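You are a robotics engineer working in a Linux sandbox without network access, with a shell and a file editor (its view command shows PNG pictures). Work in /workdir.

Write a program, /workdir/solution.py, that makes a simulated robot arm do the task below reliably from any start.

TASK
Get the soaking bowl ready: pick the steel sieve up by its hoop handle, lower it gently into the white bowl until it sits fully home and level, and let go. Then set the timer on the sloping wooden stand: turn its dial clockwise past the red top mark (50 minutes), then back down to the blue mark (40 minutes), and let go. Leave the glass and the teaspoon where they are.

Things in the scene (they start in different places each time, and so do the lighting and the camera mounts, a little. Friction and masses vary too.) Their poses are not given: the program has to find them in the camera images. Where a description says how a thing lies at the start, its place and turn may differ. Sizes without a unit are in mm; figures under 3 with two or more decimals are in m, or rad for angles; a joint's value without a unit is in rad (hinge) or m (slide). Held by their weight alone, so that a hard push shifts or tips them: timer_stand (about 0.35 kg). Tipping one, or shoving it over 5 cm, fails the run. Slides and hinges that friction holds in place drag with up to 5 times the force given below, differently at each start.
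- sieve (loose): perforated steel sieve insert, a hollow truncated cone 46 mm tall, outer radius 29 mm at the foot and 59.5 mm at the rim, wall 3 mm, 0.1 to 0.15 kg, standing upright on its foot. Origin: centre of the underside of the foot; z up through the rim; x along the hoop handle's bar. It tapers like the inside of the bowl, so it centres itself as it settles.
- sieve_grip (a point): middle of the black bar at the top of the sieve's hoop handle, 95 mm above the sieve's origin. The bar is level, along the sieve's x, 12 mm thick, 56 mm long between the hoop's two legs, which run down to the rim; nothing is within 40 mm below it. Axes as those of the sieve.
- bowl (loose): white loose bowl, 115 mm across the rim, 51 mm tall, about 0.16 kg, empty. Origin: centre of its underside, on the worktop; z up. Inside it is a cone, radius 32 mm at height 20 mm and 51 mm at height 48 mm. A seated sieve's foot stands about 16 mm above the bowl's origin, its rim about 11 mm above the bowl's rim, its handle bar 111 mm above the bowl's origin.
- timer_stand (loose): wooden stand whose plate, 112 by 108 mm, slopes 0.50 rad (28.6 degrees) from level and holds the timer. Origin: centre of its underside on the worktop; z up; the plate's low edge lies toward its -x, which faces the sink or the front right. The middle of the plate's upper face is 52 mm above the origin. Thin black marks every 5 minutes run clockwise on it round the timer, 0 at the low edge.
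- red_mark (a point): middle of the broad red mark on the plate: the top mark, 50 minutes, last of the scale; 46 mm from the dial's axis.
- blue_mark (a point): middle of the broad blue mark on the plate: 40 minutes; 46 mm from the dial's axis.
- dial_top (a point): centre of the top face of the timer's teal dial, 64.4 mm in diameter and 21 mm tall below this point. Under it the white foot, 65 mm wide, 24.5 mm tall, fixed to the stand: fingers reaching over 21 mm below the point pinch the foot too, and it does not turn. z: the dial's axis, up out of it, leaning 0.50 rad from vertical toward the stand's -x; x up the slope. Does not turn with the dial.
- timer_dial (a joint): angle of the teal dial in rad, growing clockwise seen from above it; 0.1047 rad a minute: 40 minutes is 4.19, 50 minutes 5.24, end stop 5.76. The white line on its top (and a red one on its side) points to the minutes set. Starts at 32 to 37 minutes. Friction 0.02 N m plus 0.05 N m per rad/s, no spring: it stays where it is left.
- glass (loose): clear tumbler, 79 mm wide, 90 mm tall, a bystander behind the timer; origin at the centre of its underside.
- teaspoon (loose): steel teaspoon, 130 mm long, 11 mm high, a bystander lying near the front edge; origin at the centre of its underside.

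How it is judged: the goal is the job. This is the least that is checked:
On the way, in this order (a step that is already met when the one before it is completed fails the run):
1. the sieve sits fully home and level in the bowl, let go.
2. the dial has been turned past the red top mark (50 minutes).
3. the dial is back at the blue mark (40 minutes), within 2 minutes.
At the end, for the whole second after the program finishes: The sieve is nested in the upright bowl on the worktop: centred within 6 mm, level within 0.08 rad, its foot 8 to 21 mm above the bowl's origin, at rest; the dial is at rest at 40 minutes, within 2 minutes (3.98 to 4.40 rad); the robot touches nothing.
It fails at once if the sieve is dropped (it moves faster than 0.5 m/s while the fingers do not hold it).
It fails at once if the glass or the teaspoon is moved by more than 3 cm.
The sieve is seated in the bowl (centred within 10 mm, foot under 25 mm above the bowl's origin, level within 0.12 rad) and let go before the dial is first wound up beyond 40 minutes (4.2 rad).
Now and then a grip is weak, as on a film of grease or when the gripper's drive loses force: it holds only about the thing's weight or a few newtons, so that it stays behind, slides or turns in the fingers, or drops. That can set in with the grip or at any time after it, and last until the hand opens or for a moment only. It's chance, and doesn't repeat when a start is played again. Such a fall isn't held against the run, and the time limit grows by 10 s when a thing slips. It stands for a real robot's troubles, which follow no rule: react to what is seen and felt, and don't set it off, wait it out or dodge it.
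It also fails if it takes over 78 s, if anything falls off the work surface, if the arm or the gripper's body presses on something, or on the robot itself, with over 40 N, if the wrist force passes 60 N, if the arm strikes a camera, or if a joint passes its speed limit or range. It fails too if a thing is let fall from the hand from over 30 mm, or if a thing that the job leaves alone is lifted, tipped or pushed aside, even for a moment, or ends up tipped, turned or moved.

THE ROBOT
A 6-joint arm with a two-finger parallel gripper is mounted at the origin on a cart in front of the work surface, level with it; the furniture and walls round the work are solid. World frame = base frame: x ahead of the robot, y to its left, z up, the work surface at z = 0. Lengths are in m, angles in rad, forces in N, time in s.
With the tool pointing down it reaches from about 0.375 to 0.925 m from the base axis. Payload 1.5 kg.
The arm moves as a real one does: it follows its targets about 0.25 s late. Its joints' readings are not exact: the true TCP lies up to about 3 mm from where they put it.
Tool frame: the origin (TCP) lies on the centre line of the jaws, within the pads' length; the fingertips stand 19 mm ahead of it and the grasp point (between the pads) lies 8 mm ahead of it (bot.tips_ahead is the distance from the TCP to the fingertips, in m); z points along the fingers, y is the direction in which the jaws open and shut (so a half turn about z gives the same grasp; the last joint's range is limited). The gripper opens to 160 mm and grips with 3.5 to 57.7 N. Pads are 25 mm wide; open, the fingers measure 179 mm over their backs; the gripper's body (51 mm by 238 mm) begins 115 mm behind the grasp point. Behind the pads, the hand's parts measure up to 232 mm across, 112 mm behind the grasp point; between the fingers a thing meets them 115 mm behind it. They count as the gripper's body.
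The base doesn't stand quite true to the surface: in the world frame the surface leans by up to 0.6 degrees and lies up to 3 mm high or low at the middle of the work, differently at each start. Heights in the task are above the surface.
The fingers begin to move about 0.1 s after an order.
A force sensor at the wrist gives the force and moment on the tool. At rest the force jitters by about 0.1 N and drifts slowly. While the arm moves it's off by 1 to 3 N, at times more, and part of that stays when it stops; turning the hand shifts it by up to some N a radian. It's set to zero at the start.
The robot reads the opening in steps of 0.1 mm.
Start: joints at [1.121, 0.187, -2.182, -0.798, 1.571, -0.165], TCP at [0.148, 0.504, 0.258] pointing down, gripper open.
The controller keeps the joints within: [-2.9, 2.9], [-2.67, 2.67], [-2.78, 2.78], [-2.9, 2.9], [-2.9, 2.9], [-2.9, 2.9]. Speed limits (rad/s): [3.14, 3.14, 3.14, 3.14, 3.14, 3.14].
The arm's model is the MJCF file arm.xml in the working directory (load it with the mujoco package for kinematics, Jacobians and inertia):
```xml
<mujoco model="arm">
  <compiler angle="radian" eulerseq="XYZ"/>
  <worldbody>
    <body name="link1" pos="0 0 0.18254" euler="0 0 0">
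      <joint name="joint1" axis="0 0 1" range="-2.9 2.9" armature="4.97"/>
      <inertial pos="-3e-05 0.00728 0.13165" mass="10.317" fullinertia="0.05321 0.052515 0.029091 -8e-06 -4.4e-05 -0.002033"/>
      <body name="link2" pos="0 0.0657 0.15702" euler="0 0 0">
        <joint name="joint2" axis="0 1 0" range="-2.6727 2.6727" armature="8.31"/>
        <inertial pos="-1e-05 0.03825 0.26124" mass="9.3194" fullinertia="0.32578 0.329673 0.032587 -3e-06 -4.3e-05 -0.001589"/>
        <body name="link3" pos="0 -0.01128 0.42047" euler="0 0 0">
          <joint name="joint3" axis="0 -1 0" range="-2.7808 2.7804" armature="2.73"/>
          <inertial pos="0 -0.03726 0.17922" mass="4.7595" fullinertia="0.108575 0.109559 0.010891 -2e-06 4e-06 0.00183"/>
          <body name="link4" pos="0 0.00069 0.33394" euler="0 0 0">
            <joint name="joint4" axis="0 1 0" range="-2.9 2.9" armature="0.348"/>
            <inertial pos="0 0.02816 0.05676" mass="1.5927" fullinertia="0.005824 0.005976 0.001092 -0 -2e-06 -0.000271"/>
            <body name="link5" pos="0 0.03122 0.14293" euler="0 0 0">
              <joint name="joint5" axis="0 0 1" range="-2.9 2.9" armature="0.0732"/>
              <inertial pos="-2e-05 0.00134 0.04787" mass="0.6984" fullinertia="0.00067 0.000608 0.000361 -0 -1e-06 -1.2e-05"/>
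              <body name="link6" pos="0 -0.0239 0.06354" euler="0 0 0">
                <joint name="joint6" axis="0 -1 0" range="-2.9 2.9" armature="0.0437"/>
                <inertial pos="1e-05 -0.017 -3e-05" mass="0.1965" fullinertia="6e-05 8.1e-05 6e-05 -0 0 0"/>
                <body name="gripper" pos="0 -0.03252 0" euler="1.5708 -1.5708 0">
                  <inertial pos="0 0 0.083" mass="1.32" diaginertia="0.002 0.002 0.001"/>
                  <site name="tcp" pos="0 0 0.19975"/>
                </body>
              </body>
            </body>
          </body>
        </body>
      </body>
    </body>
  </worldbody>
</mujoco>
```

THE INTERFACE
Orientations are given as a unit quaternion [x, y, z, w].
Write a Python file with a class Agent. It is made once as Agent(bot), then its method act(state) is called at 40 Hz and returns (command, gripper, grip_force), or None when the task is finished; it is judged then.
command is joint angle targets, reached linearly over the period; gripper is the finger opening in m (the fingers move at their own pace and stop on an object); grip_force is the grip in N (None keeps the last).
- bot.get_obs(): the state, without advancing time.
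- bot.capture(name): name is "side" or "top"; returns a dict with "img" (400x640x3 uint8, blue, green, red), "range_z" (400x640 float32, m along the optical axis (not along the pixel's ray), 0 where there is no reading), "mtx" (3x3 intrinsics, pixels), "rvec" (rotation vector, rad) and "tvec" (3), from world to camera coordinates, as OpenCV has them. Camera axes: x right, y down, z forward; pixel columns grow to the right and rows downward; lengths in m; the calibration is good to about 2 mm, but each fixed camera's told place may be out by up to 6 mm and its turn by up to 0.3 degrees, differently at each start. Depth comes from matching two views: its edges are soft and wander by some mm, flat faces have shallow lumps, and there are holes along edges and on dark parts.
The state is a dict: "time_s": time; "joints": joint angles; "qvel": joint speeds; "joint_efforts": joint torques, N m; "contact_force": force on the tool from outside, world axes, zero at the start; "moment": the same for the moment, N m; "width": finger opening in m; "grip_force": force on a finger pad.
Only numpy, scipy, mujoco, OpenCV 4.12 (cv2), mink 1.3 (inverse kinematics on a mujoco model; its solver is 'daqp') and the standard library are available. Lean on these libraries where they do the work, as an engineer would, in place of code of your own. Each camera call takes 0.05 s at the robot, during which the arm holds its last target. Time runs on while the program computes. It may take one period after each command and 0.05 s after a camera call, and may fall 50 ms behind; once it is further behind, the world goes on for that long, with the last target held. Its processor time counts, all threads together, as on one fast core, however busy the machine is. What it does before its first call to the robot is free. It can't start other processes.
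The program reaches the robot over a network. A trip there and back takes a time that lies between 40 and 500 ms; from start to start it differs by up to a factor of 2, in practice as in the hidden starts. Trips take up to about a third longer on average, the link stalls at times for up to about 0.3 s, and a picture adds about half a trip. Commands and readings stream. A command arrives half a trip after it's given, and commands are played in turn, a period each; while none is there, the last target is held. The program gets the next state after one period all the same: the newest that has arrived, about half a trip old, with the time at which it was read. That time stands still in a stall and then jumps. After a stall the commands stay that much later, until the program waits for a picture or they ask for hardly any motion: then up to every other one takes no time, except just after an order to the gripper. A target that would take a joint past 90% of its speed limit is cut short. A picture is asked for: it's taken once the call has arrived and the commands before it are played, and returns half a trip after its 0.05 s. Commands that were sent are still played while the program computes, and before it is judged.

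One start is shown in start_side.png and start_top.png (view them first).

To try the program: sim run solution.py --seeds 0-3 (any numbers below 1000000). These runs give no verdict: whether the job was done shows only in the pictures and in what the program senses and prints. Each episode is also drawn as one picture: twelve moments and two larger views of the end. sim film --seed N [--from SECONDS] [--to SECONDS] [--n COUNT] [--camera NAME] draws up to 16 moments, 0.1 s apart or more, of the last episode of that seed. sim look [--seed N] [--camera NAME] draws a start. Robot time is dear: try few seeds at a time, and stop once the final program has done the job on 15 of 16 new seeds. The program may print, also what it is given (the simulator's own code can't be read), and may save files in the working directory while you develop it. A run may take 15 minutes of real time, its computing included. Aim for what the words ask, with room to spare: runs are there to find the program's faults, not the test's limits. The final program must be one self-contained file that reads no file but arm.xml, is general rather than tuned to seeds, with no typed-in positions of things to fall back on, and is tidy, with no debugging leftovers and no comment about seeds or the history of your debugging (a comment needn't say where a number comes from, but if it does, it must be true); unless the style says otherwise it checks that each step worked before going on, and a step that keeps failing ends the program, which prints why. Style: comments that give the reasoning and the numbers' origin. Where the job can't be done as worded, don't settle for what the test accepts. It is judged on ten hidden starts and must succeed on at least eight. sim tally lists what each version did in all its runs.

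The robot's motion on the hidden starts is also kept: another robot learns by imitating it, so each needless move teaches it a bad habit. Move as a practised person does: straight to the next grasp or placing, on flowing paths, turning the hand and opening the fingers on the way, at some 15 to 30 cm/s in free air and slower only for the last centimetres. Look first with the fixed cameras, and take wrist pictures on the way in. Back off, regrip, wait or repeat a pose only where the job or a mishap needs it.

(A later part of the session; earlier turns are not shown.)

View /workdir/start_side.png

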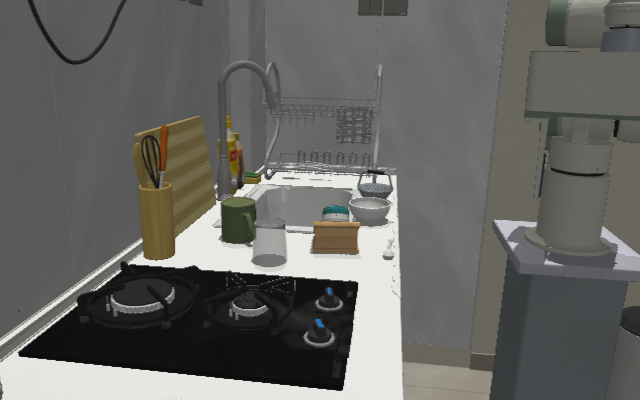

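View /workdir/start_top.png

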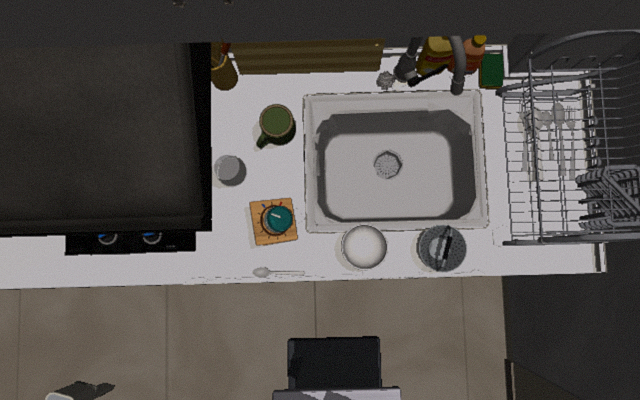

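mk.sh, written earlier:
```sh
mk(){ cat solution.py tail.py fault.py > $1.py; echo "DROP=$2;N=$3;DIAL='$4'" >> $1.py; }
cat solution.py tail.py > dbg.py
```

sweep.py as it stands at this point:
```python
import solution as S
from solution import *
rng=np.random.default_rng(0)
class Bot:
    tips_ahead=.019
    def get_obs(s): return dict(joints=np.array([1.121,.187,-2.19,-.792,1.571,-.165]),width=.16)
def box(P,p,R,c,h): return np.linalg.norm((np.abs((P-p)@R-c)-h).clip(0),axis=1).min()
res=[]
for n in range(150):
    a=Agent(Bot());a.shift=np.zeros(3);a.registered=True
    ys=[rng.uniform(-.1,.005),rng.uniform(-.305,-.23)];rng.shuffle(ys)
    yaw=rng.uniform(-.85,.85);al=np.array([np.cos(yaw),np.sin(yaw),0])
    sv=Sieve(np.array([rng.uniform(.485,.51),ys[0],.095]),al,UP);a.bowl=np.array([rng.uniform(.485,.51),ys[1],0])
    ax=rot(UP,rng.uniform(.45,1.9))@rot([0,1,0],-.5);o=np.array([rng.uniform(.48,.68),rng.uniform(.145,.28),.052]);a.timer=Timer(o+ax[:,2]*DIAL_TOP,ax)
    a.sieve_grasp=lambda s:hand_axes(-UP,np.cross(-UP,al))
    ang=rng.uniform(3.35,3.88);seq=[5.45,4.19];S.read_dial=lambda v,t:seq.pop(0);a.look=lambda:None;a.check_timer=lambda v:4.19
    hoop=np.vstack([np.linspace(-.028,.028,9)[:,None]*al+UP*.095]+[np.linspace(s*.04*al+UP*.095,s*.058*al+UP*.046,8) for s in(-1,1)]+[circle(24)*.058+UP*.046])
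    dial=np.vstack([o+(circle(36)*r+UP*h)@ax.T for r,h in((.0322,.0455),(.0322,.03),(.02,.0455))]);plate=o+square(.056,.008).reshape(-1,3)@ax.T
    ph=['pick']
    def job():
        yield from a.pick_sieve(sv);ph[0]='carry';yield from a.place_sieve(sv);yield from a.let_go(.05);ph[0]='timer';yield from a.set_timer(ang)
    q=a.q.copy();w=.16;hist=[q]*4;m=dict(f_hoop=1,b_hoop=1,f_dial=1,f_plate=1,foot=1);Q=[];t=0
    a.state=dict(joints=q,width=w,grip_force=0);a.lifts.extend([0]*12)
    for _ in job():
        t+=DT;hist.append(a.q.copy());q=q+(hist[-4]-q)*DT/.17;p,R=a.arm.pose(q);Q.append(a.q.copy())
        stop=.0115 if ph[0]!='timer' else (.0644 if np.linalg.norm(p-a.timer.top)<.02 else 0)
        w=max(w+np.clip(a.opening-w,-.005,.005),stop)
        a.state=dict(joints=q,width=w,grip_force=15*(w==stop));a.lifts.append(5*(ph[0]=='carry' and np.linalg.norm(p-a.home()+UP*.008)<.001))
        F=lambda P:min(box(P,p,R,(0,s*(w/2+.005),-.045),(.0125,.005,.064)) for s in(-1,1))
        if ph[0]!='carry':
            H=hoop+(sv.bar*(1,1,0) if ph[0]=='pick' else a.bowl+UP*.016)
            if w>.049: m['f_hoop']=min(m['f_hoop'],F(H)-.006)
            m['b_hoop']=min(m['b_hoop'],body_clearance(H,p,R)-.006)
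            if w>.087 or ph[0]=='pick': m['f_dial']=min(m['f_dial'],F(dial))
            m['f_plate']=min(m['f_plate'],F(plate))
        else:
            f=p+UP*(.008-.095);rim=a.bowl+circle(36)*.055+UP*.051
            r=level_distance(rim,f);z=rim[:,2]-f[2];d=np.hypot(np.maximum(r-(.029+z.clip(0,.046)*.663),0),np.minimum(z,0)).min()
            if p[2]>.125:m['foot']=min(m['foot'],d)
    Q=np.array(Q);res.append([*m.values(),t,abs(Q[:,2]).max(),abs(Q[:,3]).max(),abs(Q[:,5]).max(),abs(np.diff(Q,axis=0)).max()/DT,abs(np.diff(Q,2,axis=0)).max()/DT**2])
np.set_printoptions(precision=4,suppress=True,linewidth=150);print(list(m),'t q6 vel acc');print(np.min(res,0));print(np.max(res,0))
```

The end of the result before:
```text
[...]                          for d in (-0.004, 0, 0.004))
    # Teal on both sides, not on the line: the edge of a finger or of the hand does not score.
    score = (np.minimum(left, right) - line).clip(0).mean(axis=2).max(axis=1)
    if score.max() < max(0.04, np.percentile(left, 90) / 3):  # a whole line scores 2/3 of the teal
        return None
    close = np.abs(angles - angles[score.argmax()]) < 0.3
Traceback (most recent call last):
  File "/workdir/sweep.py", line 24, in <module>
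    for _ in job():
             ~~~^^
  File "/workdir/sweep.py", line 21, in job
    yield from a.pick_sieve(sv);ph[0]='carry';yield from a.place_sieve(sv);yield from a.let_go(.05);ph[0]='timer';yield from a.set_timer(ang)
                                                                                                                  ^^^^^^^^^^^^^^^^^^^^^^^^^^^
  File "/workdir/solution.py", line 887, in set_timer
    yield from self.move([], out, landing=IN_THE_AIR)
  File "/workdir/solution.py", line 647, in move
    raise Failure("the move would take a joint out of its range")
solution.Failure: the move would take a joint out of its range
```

```bash
cd /workdir; python - <<'E'
import re
s=open('solution.py').read();s=re.sub(r'\bseeds\b','starts',s);s=re.sub(r'\bseed\b','guess',s);open('solution.py','w').write(s)
E
sed -i 's/rng.uniform(.48,.68)/rng.uniform(.495,.68)/' sweep.py; python sweep.py; . ./mk.sh; for s in 13 131 137 141; do sim run dbg.py --seeds $s | grep -v picture; done
```

```text
['f_hoop', 'b_hoop', 'f_dial', 'f_plate', 'foot'] t q6 vel acc
[ 0.0127  0.0141  0.01    0.0305  0.0152 15.825   2.3891  1.3739  1.4521  1.2741  2.2798]
[ 0.0164  0.0899  0.0117  0.0305  0.0154 17.75    2.7336  2.5059  2.7571  2.0741  7.6649]
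seed 13: ran (25.47 s, 0.41 s of it while the program computed)
  peaks (forces smoothed over 0.04 s; joint_speed as a share of its limit): {'wrist_N': 6.85, 'joint_speed': 0.55}
  printed:
    5.31 picked; shift [-1.5    -4.1    -2.7787] bar [ 0.5052 -0.019   0.0969] bowl [ 0.4918 -0.2322  0.0015] w 0.010735 q6 0.67
    9.74 placed True off [ 0.3091 -0.3566 -0.437 ] F 2.0
    10.17 timer start 3.601
    17.12 dial 5.408 q6 -0.16 handres [-1.1    -0.      0.8504]
    20.81 dial 4.2 q6 -1.46 handres [1.1    1.5    0.9615]
    Done: the sieve is in the bowl and the timer shows 40.1 minutes.
    20.81 DONE
    23.96 AUDIT tilt 0.012 foot-bowl [ 0.8016 -0.2038 17.0001] stand moved [3.1521 0.9599 0.0176] turn -0.034 dial 4.248
    r23995_3488
1 run
seed 131: ran (25.39 s, 0.24 s of it while the program computed)
  peaks (forces smoothed over 0.04 s; joint_speed as a share of its limit): {'wrist_N': 11.94, 'joint_speed': 0.42}
  printed:
    6.13 picked; shift [ 0.4    -0.4    -0.1684] bar [ 0.487  -0.2326  0.0932] bowl [ 0.4957 -0.0427 -0.0019] w 0.010735 q6 -0.74
    10.53 placed True off [ 0.6252 -0.0041 -0.673 ] F 1.8
    10.95 timer start 3.468
    17.11 dial None q6 2.15 handres [ 1.9    -0.      1.4035]
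    20.82 dial 4.193 q6 0.84 handres [ 1.5   -0.4    2.289]
    Done: the sieve is in the bowl and the timer shows 40.0 minutes.
    20.82 DONE
    23.93 AUDIT tilt 0.004 foot-bowl [ 1.3266 -0.0077 13.224 ] stand moved [ 3.4876  2.5965 -0.0002] turn -0.003 dial 4.197
    r24084_3508
1 run
seed 137: ran (25.52 s, 0.22 s of it while the program computed)
  peaks (forces smoothed over 0.04 s; joint_speed as a share of its limit): {'wrist_N': 7.6, 'joint_speed': 0.41}
  printed:
    6.38 picked; shift [ 6.4    -4.9     2.5113] bar [ 0.4874 -0.2681  0.0911] bowl [ 0.4939 -0.0642 -0.004 ] w 0.010735 q6 -0.39
    10.88 placed True off [ 0.4012  0.0703 -0.9352] F 1.9
    11.32 timer start 3.635
    17.08 dial 5.434 q6 2.35 handres [ 1.5     2.6    -1.2562]
    21.04 dial 4.233 q6 1.03 handres [ 1.5    1.1   -1.287]
    Done: the sieve is in the bowl and the timer shows 40.4 minutes.
    21.04 DONE
    24.06 AUDIT tilt 0.015 foot-bowl [ 0.4279  0.461  14.1609] stand moved [ 0.003   0.0658 -0.0029] turn 0.001 dial 4.239
    r24157_3528
1 run
seed 141: ran (25.48 s, 0.36 s of it while the program computed)
  peaks (forces smoothed over 0.04 s; joint_speed as a share of its limit): {'wrist_N': 6.68, 'joint_speed': 0.44}
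  printed:
    5.51 picked; shift [4.1    2.3    3.3449] bar [ 0.4952 -0.0136  0.094 ] bowl [ 0.4917 -0.266  -0.0016] w 0.010735 q6 0.19
    10.22 placed True off [ 0.2972 -0.341  -0.6396] F 1.8
    10.65 timer start 3.791
    17.28 dial 5.449 q6 0.20 handres [-1.9    -0.     -2.3279]
    20.93 dial 4.205 q6 -1.08 handres [-3.     -1.1    -2.2654]
    Done: the sieve is in the bowl and the timer shows 40.2 minutes.
    20.93 DONE
    23.94 AUDIT tilt 0.029 foot-bowl [ 2.373  -3.5568 15.4633] stand moved [1.0485 0.5344 0.0055] turn -0.012 dial 4.209
    r24240_3549
1 run
```

```bash
cd /workdir; . ./mk.sh; mk f2 0.125 8 x; mk f3 0.055 8 back; mk f4 0.065 12 x
sim run f2.py --seeds 11;  sim run f3.py --seeds 12; sim run f4.py --seeds 7
```

```text
seed 11: ran (32.92 s, 0.69 s of it while the program computed)
  peaks (forces smoothed over 0.04 s; joint_speed as a share of its limit): {'wrist_N': 11.87, 'joint_speed': 0.41}
  printed:
    6.15 picked; shift [ 6.7    -1.1     0.7208] bar [ 0.4819 -0.2368  0.0908] bowl [ 0.4812 -0.0505 -0.0051] w 0.010735 q6 0.04
    7.12 INJECT sieve
    7.83 placed False off [  0.8431 -70.456   56.2674] F 0.6
    The sieve may not be home; looking.
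    10.28 inspect Sieve(bar=array([ 0.481 , -0.1899,  0.0905]), along=array([-0.8838,  0.468 ,  0.    ]), axis=array([0., 0., 1.])) tilt 0.000 foot-bowl [  -0.1798 -142.3927    0.6665]
    13.93 picked; shift [ 6.7    -1.1     0.7208] bar [ 0.481  -0.1899  0.0905] bowl [ 0.4812 -0.0475 -0.0051] w 0.010735 q6 -0.05
    17.78 placed True off [0.6454 0.1718 0.4186] F 2.0
    18.21 timer start 3.532
    24.48 dial None q6 2.11 handres [ 1.9    -0.4     0.3246]
    28.09 dial 4.203 q6 0.80 handres [ 1.1    -0.8     1.2263]
    Done: the sieve is in the bowl and the timer shows 40.1 minutes.
    28.09 DONE
    31.38 AUDIT tilt 0.039 foot-bowl [-0.5117 -1.7199 17.0115] stand moved [-0.7964 -0.3972 -0.0164] turn -0.013 dial 4.212
    r24350_3586
seed 11 drawn, picture: /workdir/pics/film_52_11.png
1 run
seed 12: ran (43.44 s, 0.85 s of it while the program computed)
  peaks (forces smoothed over 0.04 s; joint_speed as a share of its limit): {'wrist_N': 45.01, 'joint_speed': 0.41}
  printed:
    5.43 picked; shift [ 1.9    -5.6     2.0331] bar [ 0.4903 -0.0088  0.0914] bowl [ 0.491  -0.2871 -0.0027] w 0.010735 q6 0.48
    7.62 INJECT sieve
    8.43 placed False off [ 4.5223 -0.6129 43.7628] F 21.5
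    The sieve may not be home; looking.
    12.51 inspect Sieve(bar=array([ 0.4851, -0.307 ,  0.1136]), along=array([-0.7513,  0.6355,  0.178 ]), axis=array([-0.1848, -0.4615,  0.8677])) tilt 0.520 foot-bowl [ 6.4681 16.153  33.7987]
    16.73 picked; shift [ 1.9    -5.6     2.0331] bar [ 0.4851 -0.307   0.1136] bowl [ 0.4962 -0.2793 -0.0026] w 0.0113 q6 -0.10
    19.57 placed True off [ 0.3186 -1.1673  9.0911] F 1.6
    The sieve may not be home; looking.
    23.52 inspect Sieve(bar=array([ 0.4911, -0.2804,  0.1083]), along=array([-0.7384,  0.6744, -0.0014]), axis=array([0.0059, 0.0085, 0.9999])) tilt 0.010 foot-bowl [-5.6447 -1.8845 15.8699]
    23.52 timer start 3.523
    29.45 dial 5.338 q6 2.53 handres [-0.4    -0.4     1.6524]
    29.99 INJECT dial
    33.23 dial 4.828 q6 1.33 handres [-0.4   -0.4    1.656]
    The dial is not at the blue mark; taking a new grip.
    38.96 dial 4.195 q6 1.22 handres [-0.4    -1.1     3.5132]
    Done: the sieve is in the bowl and the timer shows 40.1 minutes.
    38.96 DONE
    41.88 AUDIT tilt 0.014 foot-bowl [-5.4429 -2.0366 16.9   ] stand moved [2.6939 3.6414 0.0121] turn -0.085 dial 4.281
    r24454_3605
seed 12 drawn, picture: /workdir/pics/film_53_12.png
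1 run
seed 7: ran (35.94 s, 0.49 s of it while the program computed)
  peaks (forces smoothed over 0.04 s; joint_speed as a share of its limit): {'wrist_N': 6.96, 'joint_speed': 0.41}
  printed:
    5.23 picked; shift [ 1.1    -1.1    -1.1195] bar [ 0.4985 -0.0178  0.0955] bowl [ 0.4939 -0.2401 -0.0011] w 0.010735 q6 -0.80
    6.92 INJECT sieve
    7.69 placed False off [ 0.3095  8.4758 40.8566] F -0.3
    The sieve may not be home; looking.
    10.82 inspect Sieve(bar=array([ 0.4864, -0.1957,  0.1162]), along=array([-0.7885, -0.5632, -0.247 ]), axis=array([-0.1719, -0.1839,  0.9678])) tilt 0.254 foot-bowl [ 6.2433 36.7058 25.1649]
    14.73 picked; shift [ 1.1    -1.1    -1.1195] bar [ 0.4864 -0.1957  0.1162] bowl [ 0.4965 -0.2149 -0.0009] w 0.010735 q6 -1.23
    18.49 placed True off [-0.0259 -0.6654  2.2908] F 1.9
    The sieve may not be home; looking.
    22.09 inspect Sieve(bar=array([ 0.4974, -0.215 ,  0.1108]), along=array([-0.7913, -0.6112, -0.0158]), axis=array([-0.0263,  0.0082,  0.9996])) tilt 0.028 foot-bowl [ 3.3977 -0.8276 16.6932]
    22.09 timer start 3.574
    27.62 dial 5.457 q6 2.25 handres [-0.4   -0.4   -0.188]
    31.21 dial 4.279 q6 0.94 handres [0.     0.8    3.1849]
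    Done: the sieve is in the bowl and the timer shows 40.9 minutes.
    31.21 DONE
    34.43 AUDIT tilt 0.028 foot-bowl [ 3.4236 -0.855  15.4156] stand moved [ 0.0808  0.0068 -0.0103] turn -0.001 dial 4.279
    r24569_3624
seed 7 drawn, picture: /workdir/pics/film_54_7.png
1 run
```

```bash
cd /workdir; python - <<'E'
import pickle,numpy as np
for f in('r24569_3624','r24157_3528','r24240_3549','r24454_3605'):
    log,_=pickle.load(open(f'/workdir/data/{f}.pkl','rb'))
    I=[i for i,l in enumerate(log) if abs(l[0]['width']-.064)<.002 and l[0]['grip_force']>1 and l[0]['time_s']>12]
    g=np.array([log[i][0]['grip_force'] for i in I]);i=I[-1]
    print(f,'q6 left at release %.3f'%(log[i][0]['joints'][5]-log[i][1][5]),'grip dips',[(round(log[j][0]['time_s'],2),round(log[j][0]['grip_force'],1)) for j in I if log[j][0]['grip_force']<12][::3])
E
```

```text
r24569_3624 q6 left at release 0.011 grip dips [(24.92, 5.0)]
r24157_3528 q6 left at release 0.007 grip dips [(14.32, 2.4)]
r24240_3549 q6 left at release 0.007 grip dips [(14.7, 2.2)]
r24454_3605 q6 left at release 0.007 grip dips [(35.6, 8.1)]
```

```bash
cd /workdir; python -m pyflakes solution.py 2>/dev/null; awk 'length>120' solution.py; grep -n -i "seed\|debug" solution.py; sim run solution.py --seeds 200-207
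```

```text
seed 200: ran (22.94 s, 0.25 s of it while the program computed)
  peaks (forces smoothed over 0.04 s; joint_speed as a share of its limit): {'wrist_N': 7.36, 'joint_speed': 0.42}
  printed:
    Done: the sieve is in the bowl and the timer shows 40.1 minutes.
seed 201: ran (23.57 s, 0.26 s of it while the program computed)
  peaks (forces smoothed over 0.04 s; joint_speed as a share of its limit): {'wrist_N': 6.9, 'joint_speed': 0.53}
  printed:
    Done: the sieve is in the bowl and the timer shows 40.1 minutes.
seed 202: ran (21.53 s, 0.07 s of it while the program computed)
  peaks (forces smoothed over 0.04 s; joint_speed as a share of its limit): {'wrist_N': 6.86, 'joint_speed': 0.42}
  printed:
    Done: the sieve is in the bowl and the timer shows 40.2 minutes.
seed 203: ran (21.71 s, 0.12 s of it while the program computed)
  peaks (forces smoothed over 0.04 s; joint_speed as a share of its limit): {'wrist_N': 13.51, 'joint_speed': 0.4}
  printed:
    Done: the sieve is in the bowl and the timer shows 40.3 minutes.
seed 204: ran (22.97 s, 0.22 s of it while the program computed)
  peaks (forces smoothed over 0.04 s; joint_speed as a share of its limit): {'wrist_N': 5.64, 'joint_speed': 0.53}
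  printed:
    Done: the sieve is in the bowl and the timer shows 40.0 minutes.
seed 205: ran (21.42 s, 0.1 s of it while the program computed)
  peaks (forces smoothed over 0.04 s; joint_speed as a share of its limit): {'wrist_N': 11.38, 'joint_speed': 0.4}
  printed:
    Done: the sieve is in the bowl and the timer shows 40.0 minutes.
seed 206: ran (22.79 s, 0.11 s of it while the program computed)
  peaks (forces smoothed over 0.04 s; joint_speed as a share of its limit): {'wrist_N': 13.55, 'joint_speed': 0.42}
  printed:
    Done: the sieve is in the bowl and the timer shows 40.1 minutes.
seed 207: ran (22.08 s, 0.12 s of it while the program computed)
  peaks (forces smoothed over 0.04 s; joint_speed as a share of its limit): {'wrist_N': 11.42, 'joint_speed': 0.41}
  printed:
    Done: the sieve is in the bowl and the timer shows 39.6 minutes.
seed 200 drawn, picture: /workdir/pics/film_62_200.png
seed 201 drawn, picture: /workdir/pics/film_62_201.png
seed 202 drawn, picture: /workdir/pics/film_62_202.png
seed 203 drawn, picture: /workdir/pics/film_62_203.png
seed 204 drawn, picture: /workdir/pics/film_62_204.png
seed 205 drawn, picture: /workdir/pics/film_62_205.png
seed 206 drawn, picture: /workdir/pics/film_62_206.png
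seed 207 drawn, picture: /workdir/pics/film_62_207.png
8 run
```

```bash
cd /workdir; sim run solution.py --seeds 208-215 | grep -v picture; python - <<'E'
import cv2,numpy as np,glob
T=[]
for s in range(200,216):
    im=cv2.imread(glob.glob(f'/workdir/pics/film_*_{s}.png')[-1])
    a=cv2.resize(im[820:1000,170:500],None,fx=1.5,fy=1.5,interpolation=cv2.INTER_CUBIC);b=cv2.resize(im[855:1005,790:1000],(378,270),interpolation=cv2.INTER_CUBIC)
    c=np.hstack([a,b]);cv2.putText(c,str(s),(5,20),0,.7,(0,0,255),2);T.append(c)
cv2.imwrite('/workdir/pics/t.png',np.vstack([np.hstack(T[i:i+2]) for i in range(0,8,2)]))
cv2.imwrite('/workdir/pics/s.png',np.vstack([np.hstack(T[i:i+2]) for i in range(8,16,2)]))
E
```

View /workdir/pics/t.png

View /workdir/pics/s.png

```text
seed 208: ran (22.94 s, 0.14 s of it while the program computed)
  peaks (forces smoothed over 0.04 s; joint_speed as a share of its limit): {'wrist_N': 8.78, 'joint_speed': 0.44}
  printed:
    Done: the sieve is in the bowl and the timer shows 40.3 minutes.
seed 209: ran (22.87 s, 0.13 s of it while the program computed)
  peaks (forces smoothed over 0.04 s; joint_speed as a share of its limit): {'wrist_N': 7.13, 'joint_speed': 0.41}
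  printed:
    Done: the sieve is in the bowl and the timer shows 40.5 minutes.
seed 210: ran (22.34 s, 0.09 s of it while the program computed)
  peaks (forces smoothed over 0.04 s; joint_speed as a share of its limit): {'wrist_N': 10.56, 'joint_speed': 0.4}
  printed:
    Done: the sieve is in the bowl and the timer shows 40.3 minutes.
seed 211: ran (20.98 s, 0.1 s of it while the program computed)
  peaks (forces smoothed over 0.04 s; joint_speed as a share of its limit): {'wrist_N': 6.09, 'joint_speed': 0.41}
  printed:
    Done: the sieve is in the bowl and the timer shows 40.2 minutes.
seed 212: ran (23.37 s, 0.37 s of it while the program computed)
  peaks (forces smoothed over 0.04 s; joint_speed as a share of its limit): {'wrist_N': 7.55, 'joint_speed': 0.45}
  printed:
    Stopped at 20.3 s: cannot read the dial.
seed 213: ran (21.13 s, 0.15 s of it while the program computed)
  peaks (forces smoothed over 0.04 s; joint_speed as a share of its limit): {'wrist_N': 6.71, 'joint_speed': 0.41}
  printed:
    Done: the sieve is in the bowl and the timer shows 40.4 minutes.
seed 214: ran (21.87 s, 0.12 s of it while the program computed)
  peaks (forces smoothed over 0.04 s; joint_speed as a share of its limit): {'wrist_N': 7.71, 'joint_speed': 0.4}
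  printed:
    Done: the sieve is in the bowl and the timer shows 40.0 minutes.
seed 215: ran (22.8 s, 0.23 s of it while the program computed)
  peaks (forces smoothed over 0.04 s; joint_speed as a share of its limit): {'wrist_N': 6.41, 'joint_speed': 0.54}
  printed:
    Done: the sieve is in the bowl and the timer shows 39.7 minutes.
8 run
```

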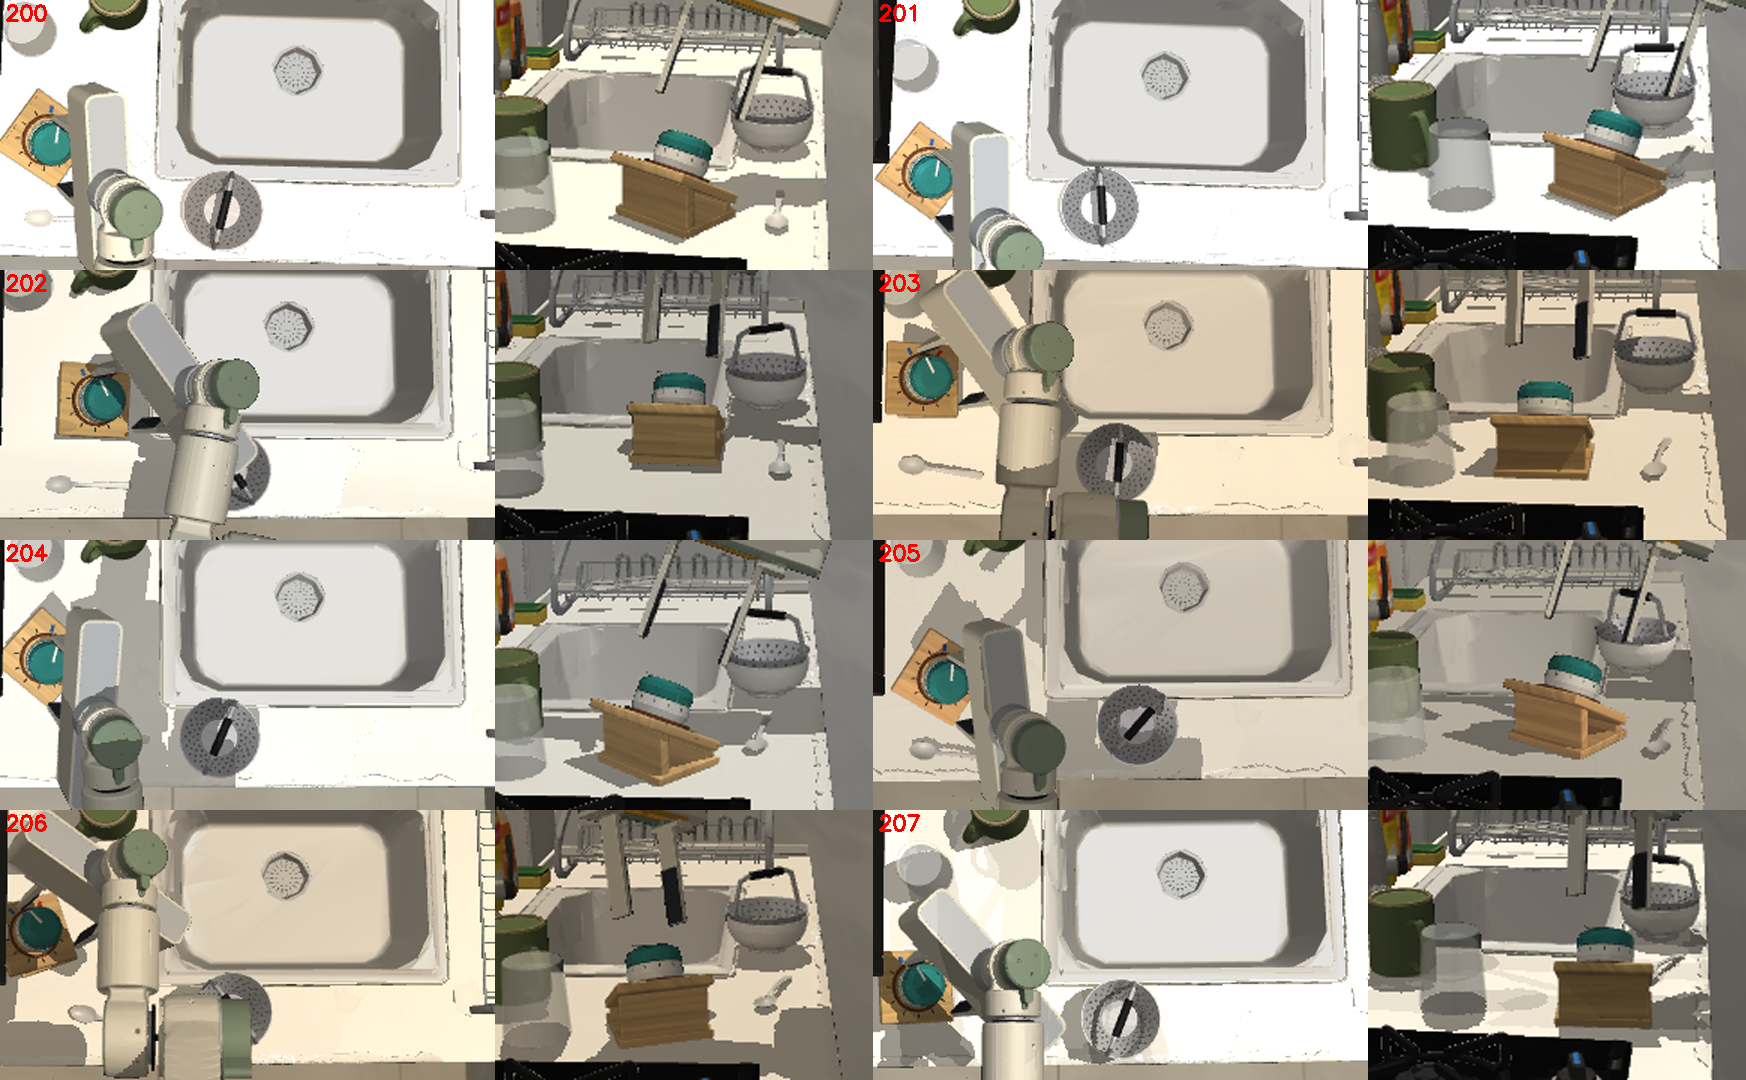

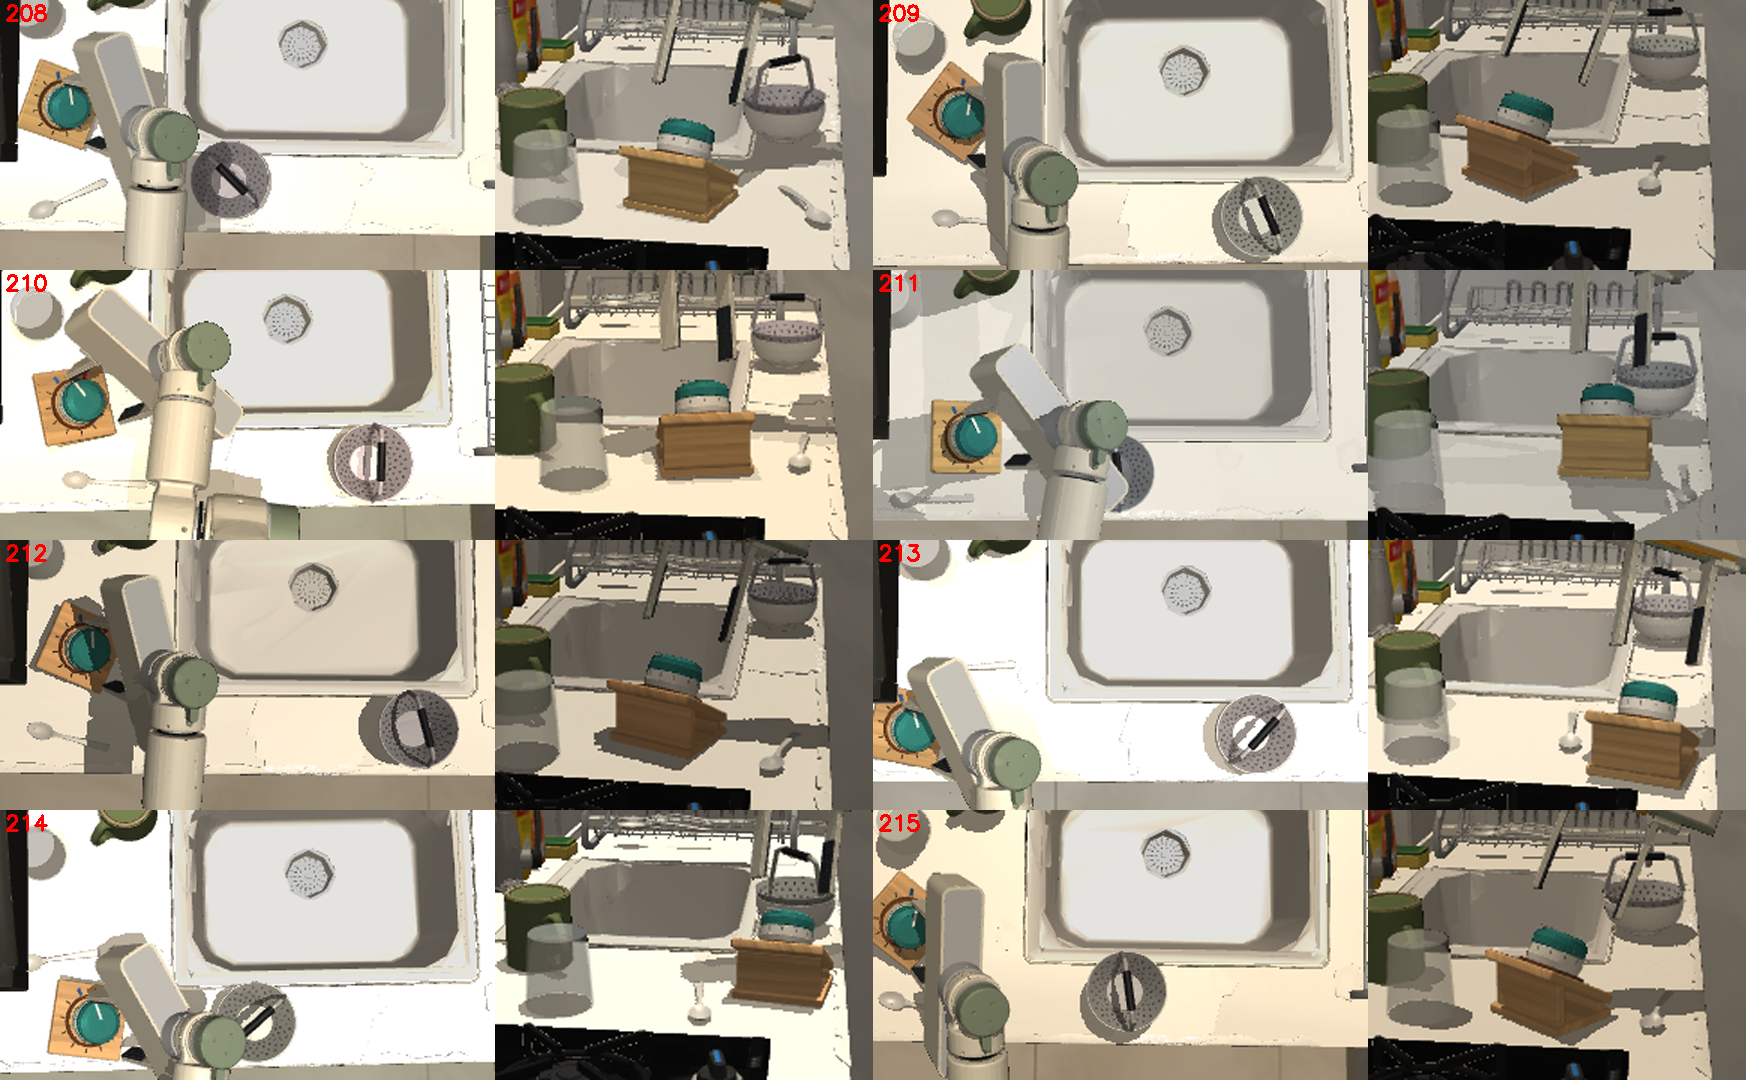

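```bash
cd /workdir; python - <<'E'
import cv2,numpy as np,glob
T=[]
for s,(x,y) in((212,(224,893)),(208,(214,890))):
    im=cv2.imread(glob.glob(f'/workdir/pics/film_*_{s}.png')[-1])
    T.append(np.uint8(255*(cv2.resize(im[y-36:y+36,x-36:x+36],None,fx=8,fy=8,interpolation=cv2.INTER_CUBIC)/255.)**.6))
cv2.imwrite('/workdir/pics/t.png',np.hstack(T))
E
sim tally | tail -8; ls pics/film_*_211.png; cp pics/film_*_211.png pics/s.png
```

View /workdir/pics/t.png

View /workdir/pics/s.png

```text
version 15, f3.py: 1 runs, on seeds 12; peak wrist force 40 N, highest fall 11 mm, largest shift of a thing to be left alone 0 mm
version 16, f4.py: 1 runs, on seeds 13; peak wrist force 16 N, highest fall 10 mm, largest shift of a thing to be left alone 0 mm
version 17, grab.py: 20 runs, on seeds 104-106,110-111,115,121,123,129,131-132,135,137,140-142,146,148,154,156; peak wrist force 0 N, highest fall 0 mm, largest shift of a thing to be left alone 0 mm
version 18, dbg.py: 4 runs, on seeds 13,131,137,141; peak wrist force 12 N, highest fall 0 mm, largest shift of a thing to be left alone 0 mm
version 19, f2.py: 1 runs, on seeds 11; peak wrist force 12 N, highest fall 49 mm, largest shift of a thing to be left alone 0 mm
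version 20, f3.py: 1 runs, on seeds 12; peak wrist force 45 N, highest fall 11 mm, largest shift of a thing to be left alone 0 mm
version 21, f4.py: 1 runs, on seeds 7; peak wrist force 7 N, highest fall 8 mm, largest shift of a thing to be left alone 0 mm
version 22, solution.py as it stands: 16 runs, on seeds 200-215; peak wrist force 14 N, highest fall 0 mm, largest shift of a thing to be left alone 0 mm
pics/film_70_211.png
```

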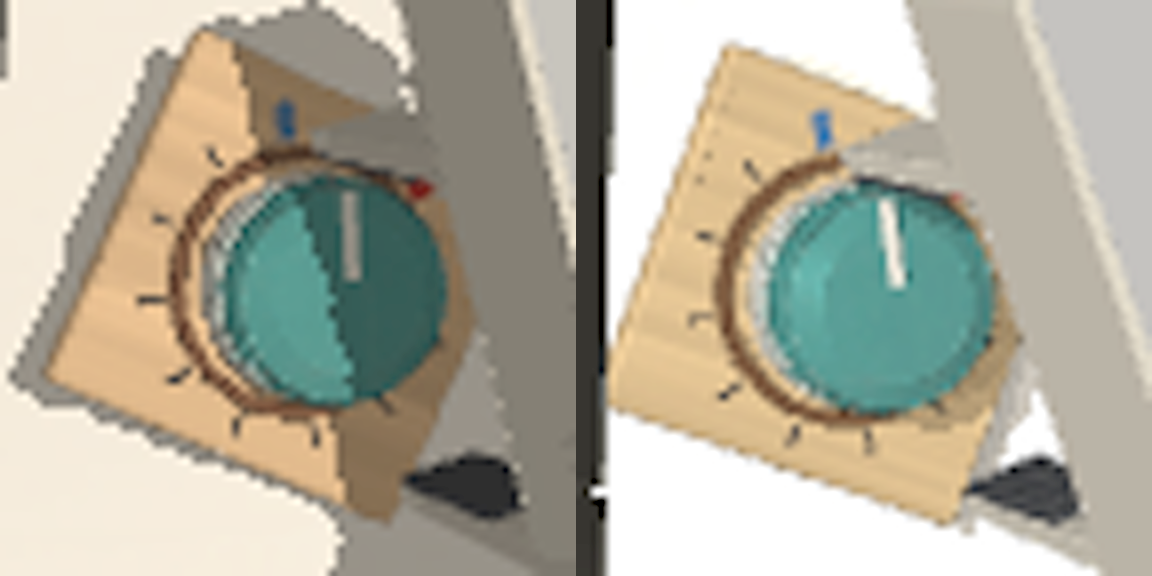

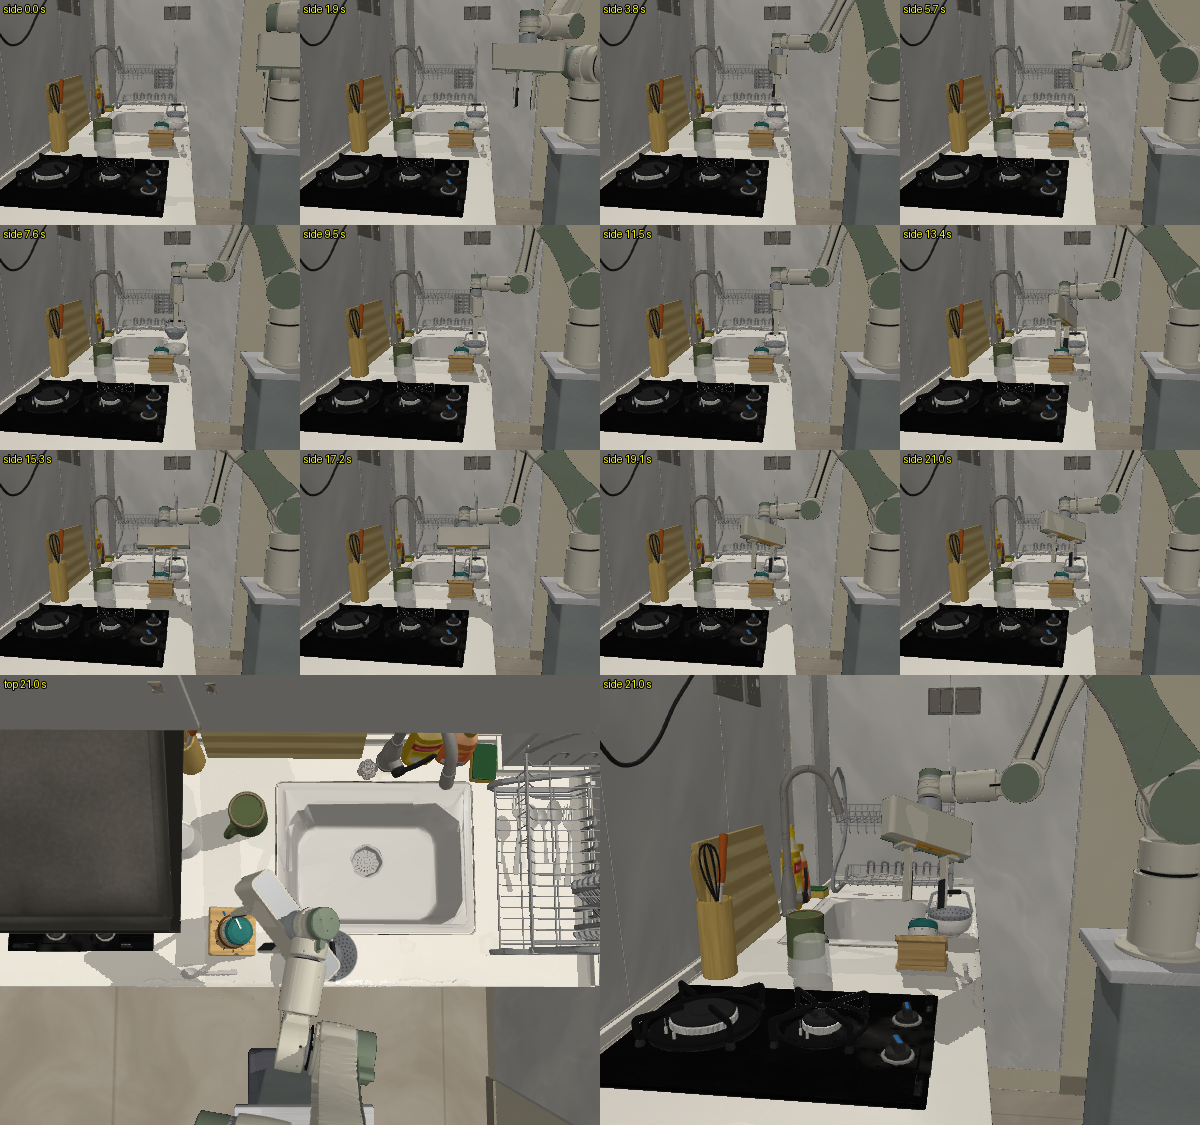

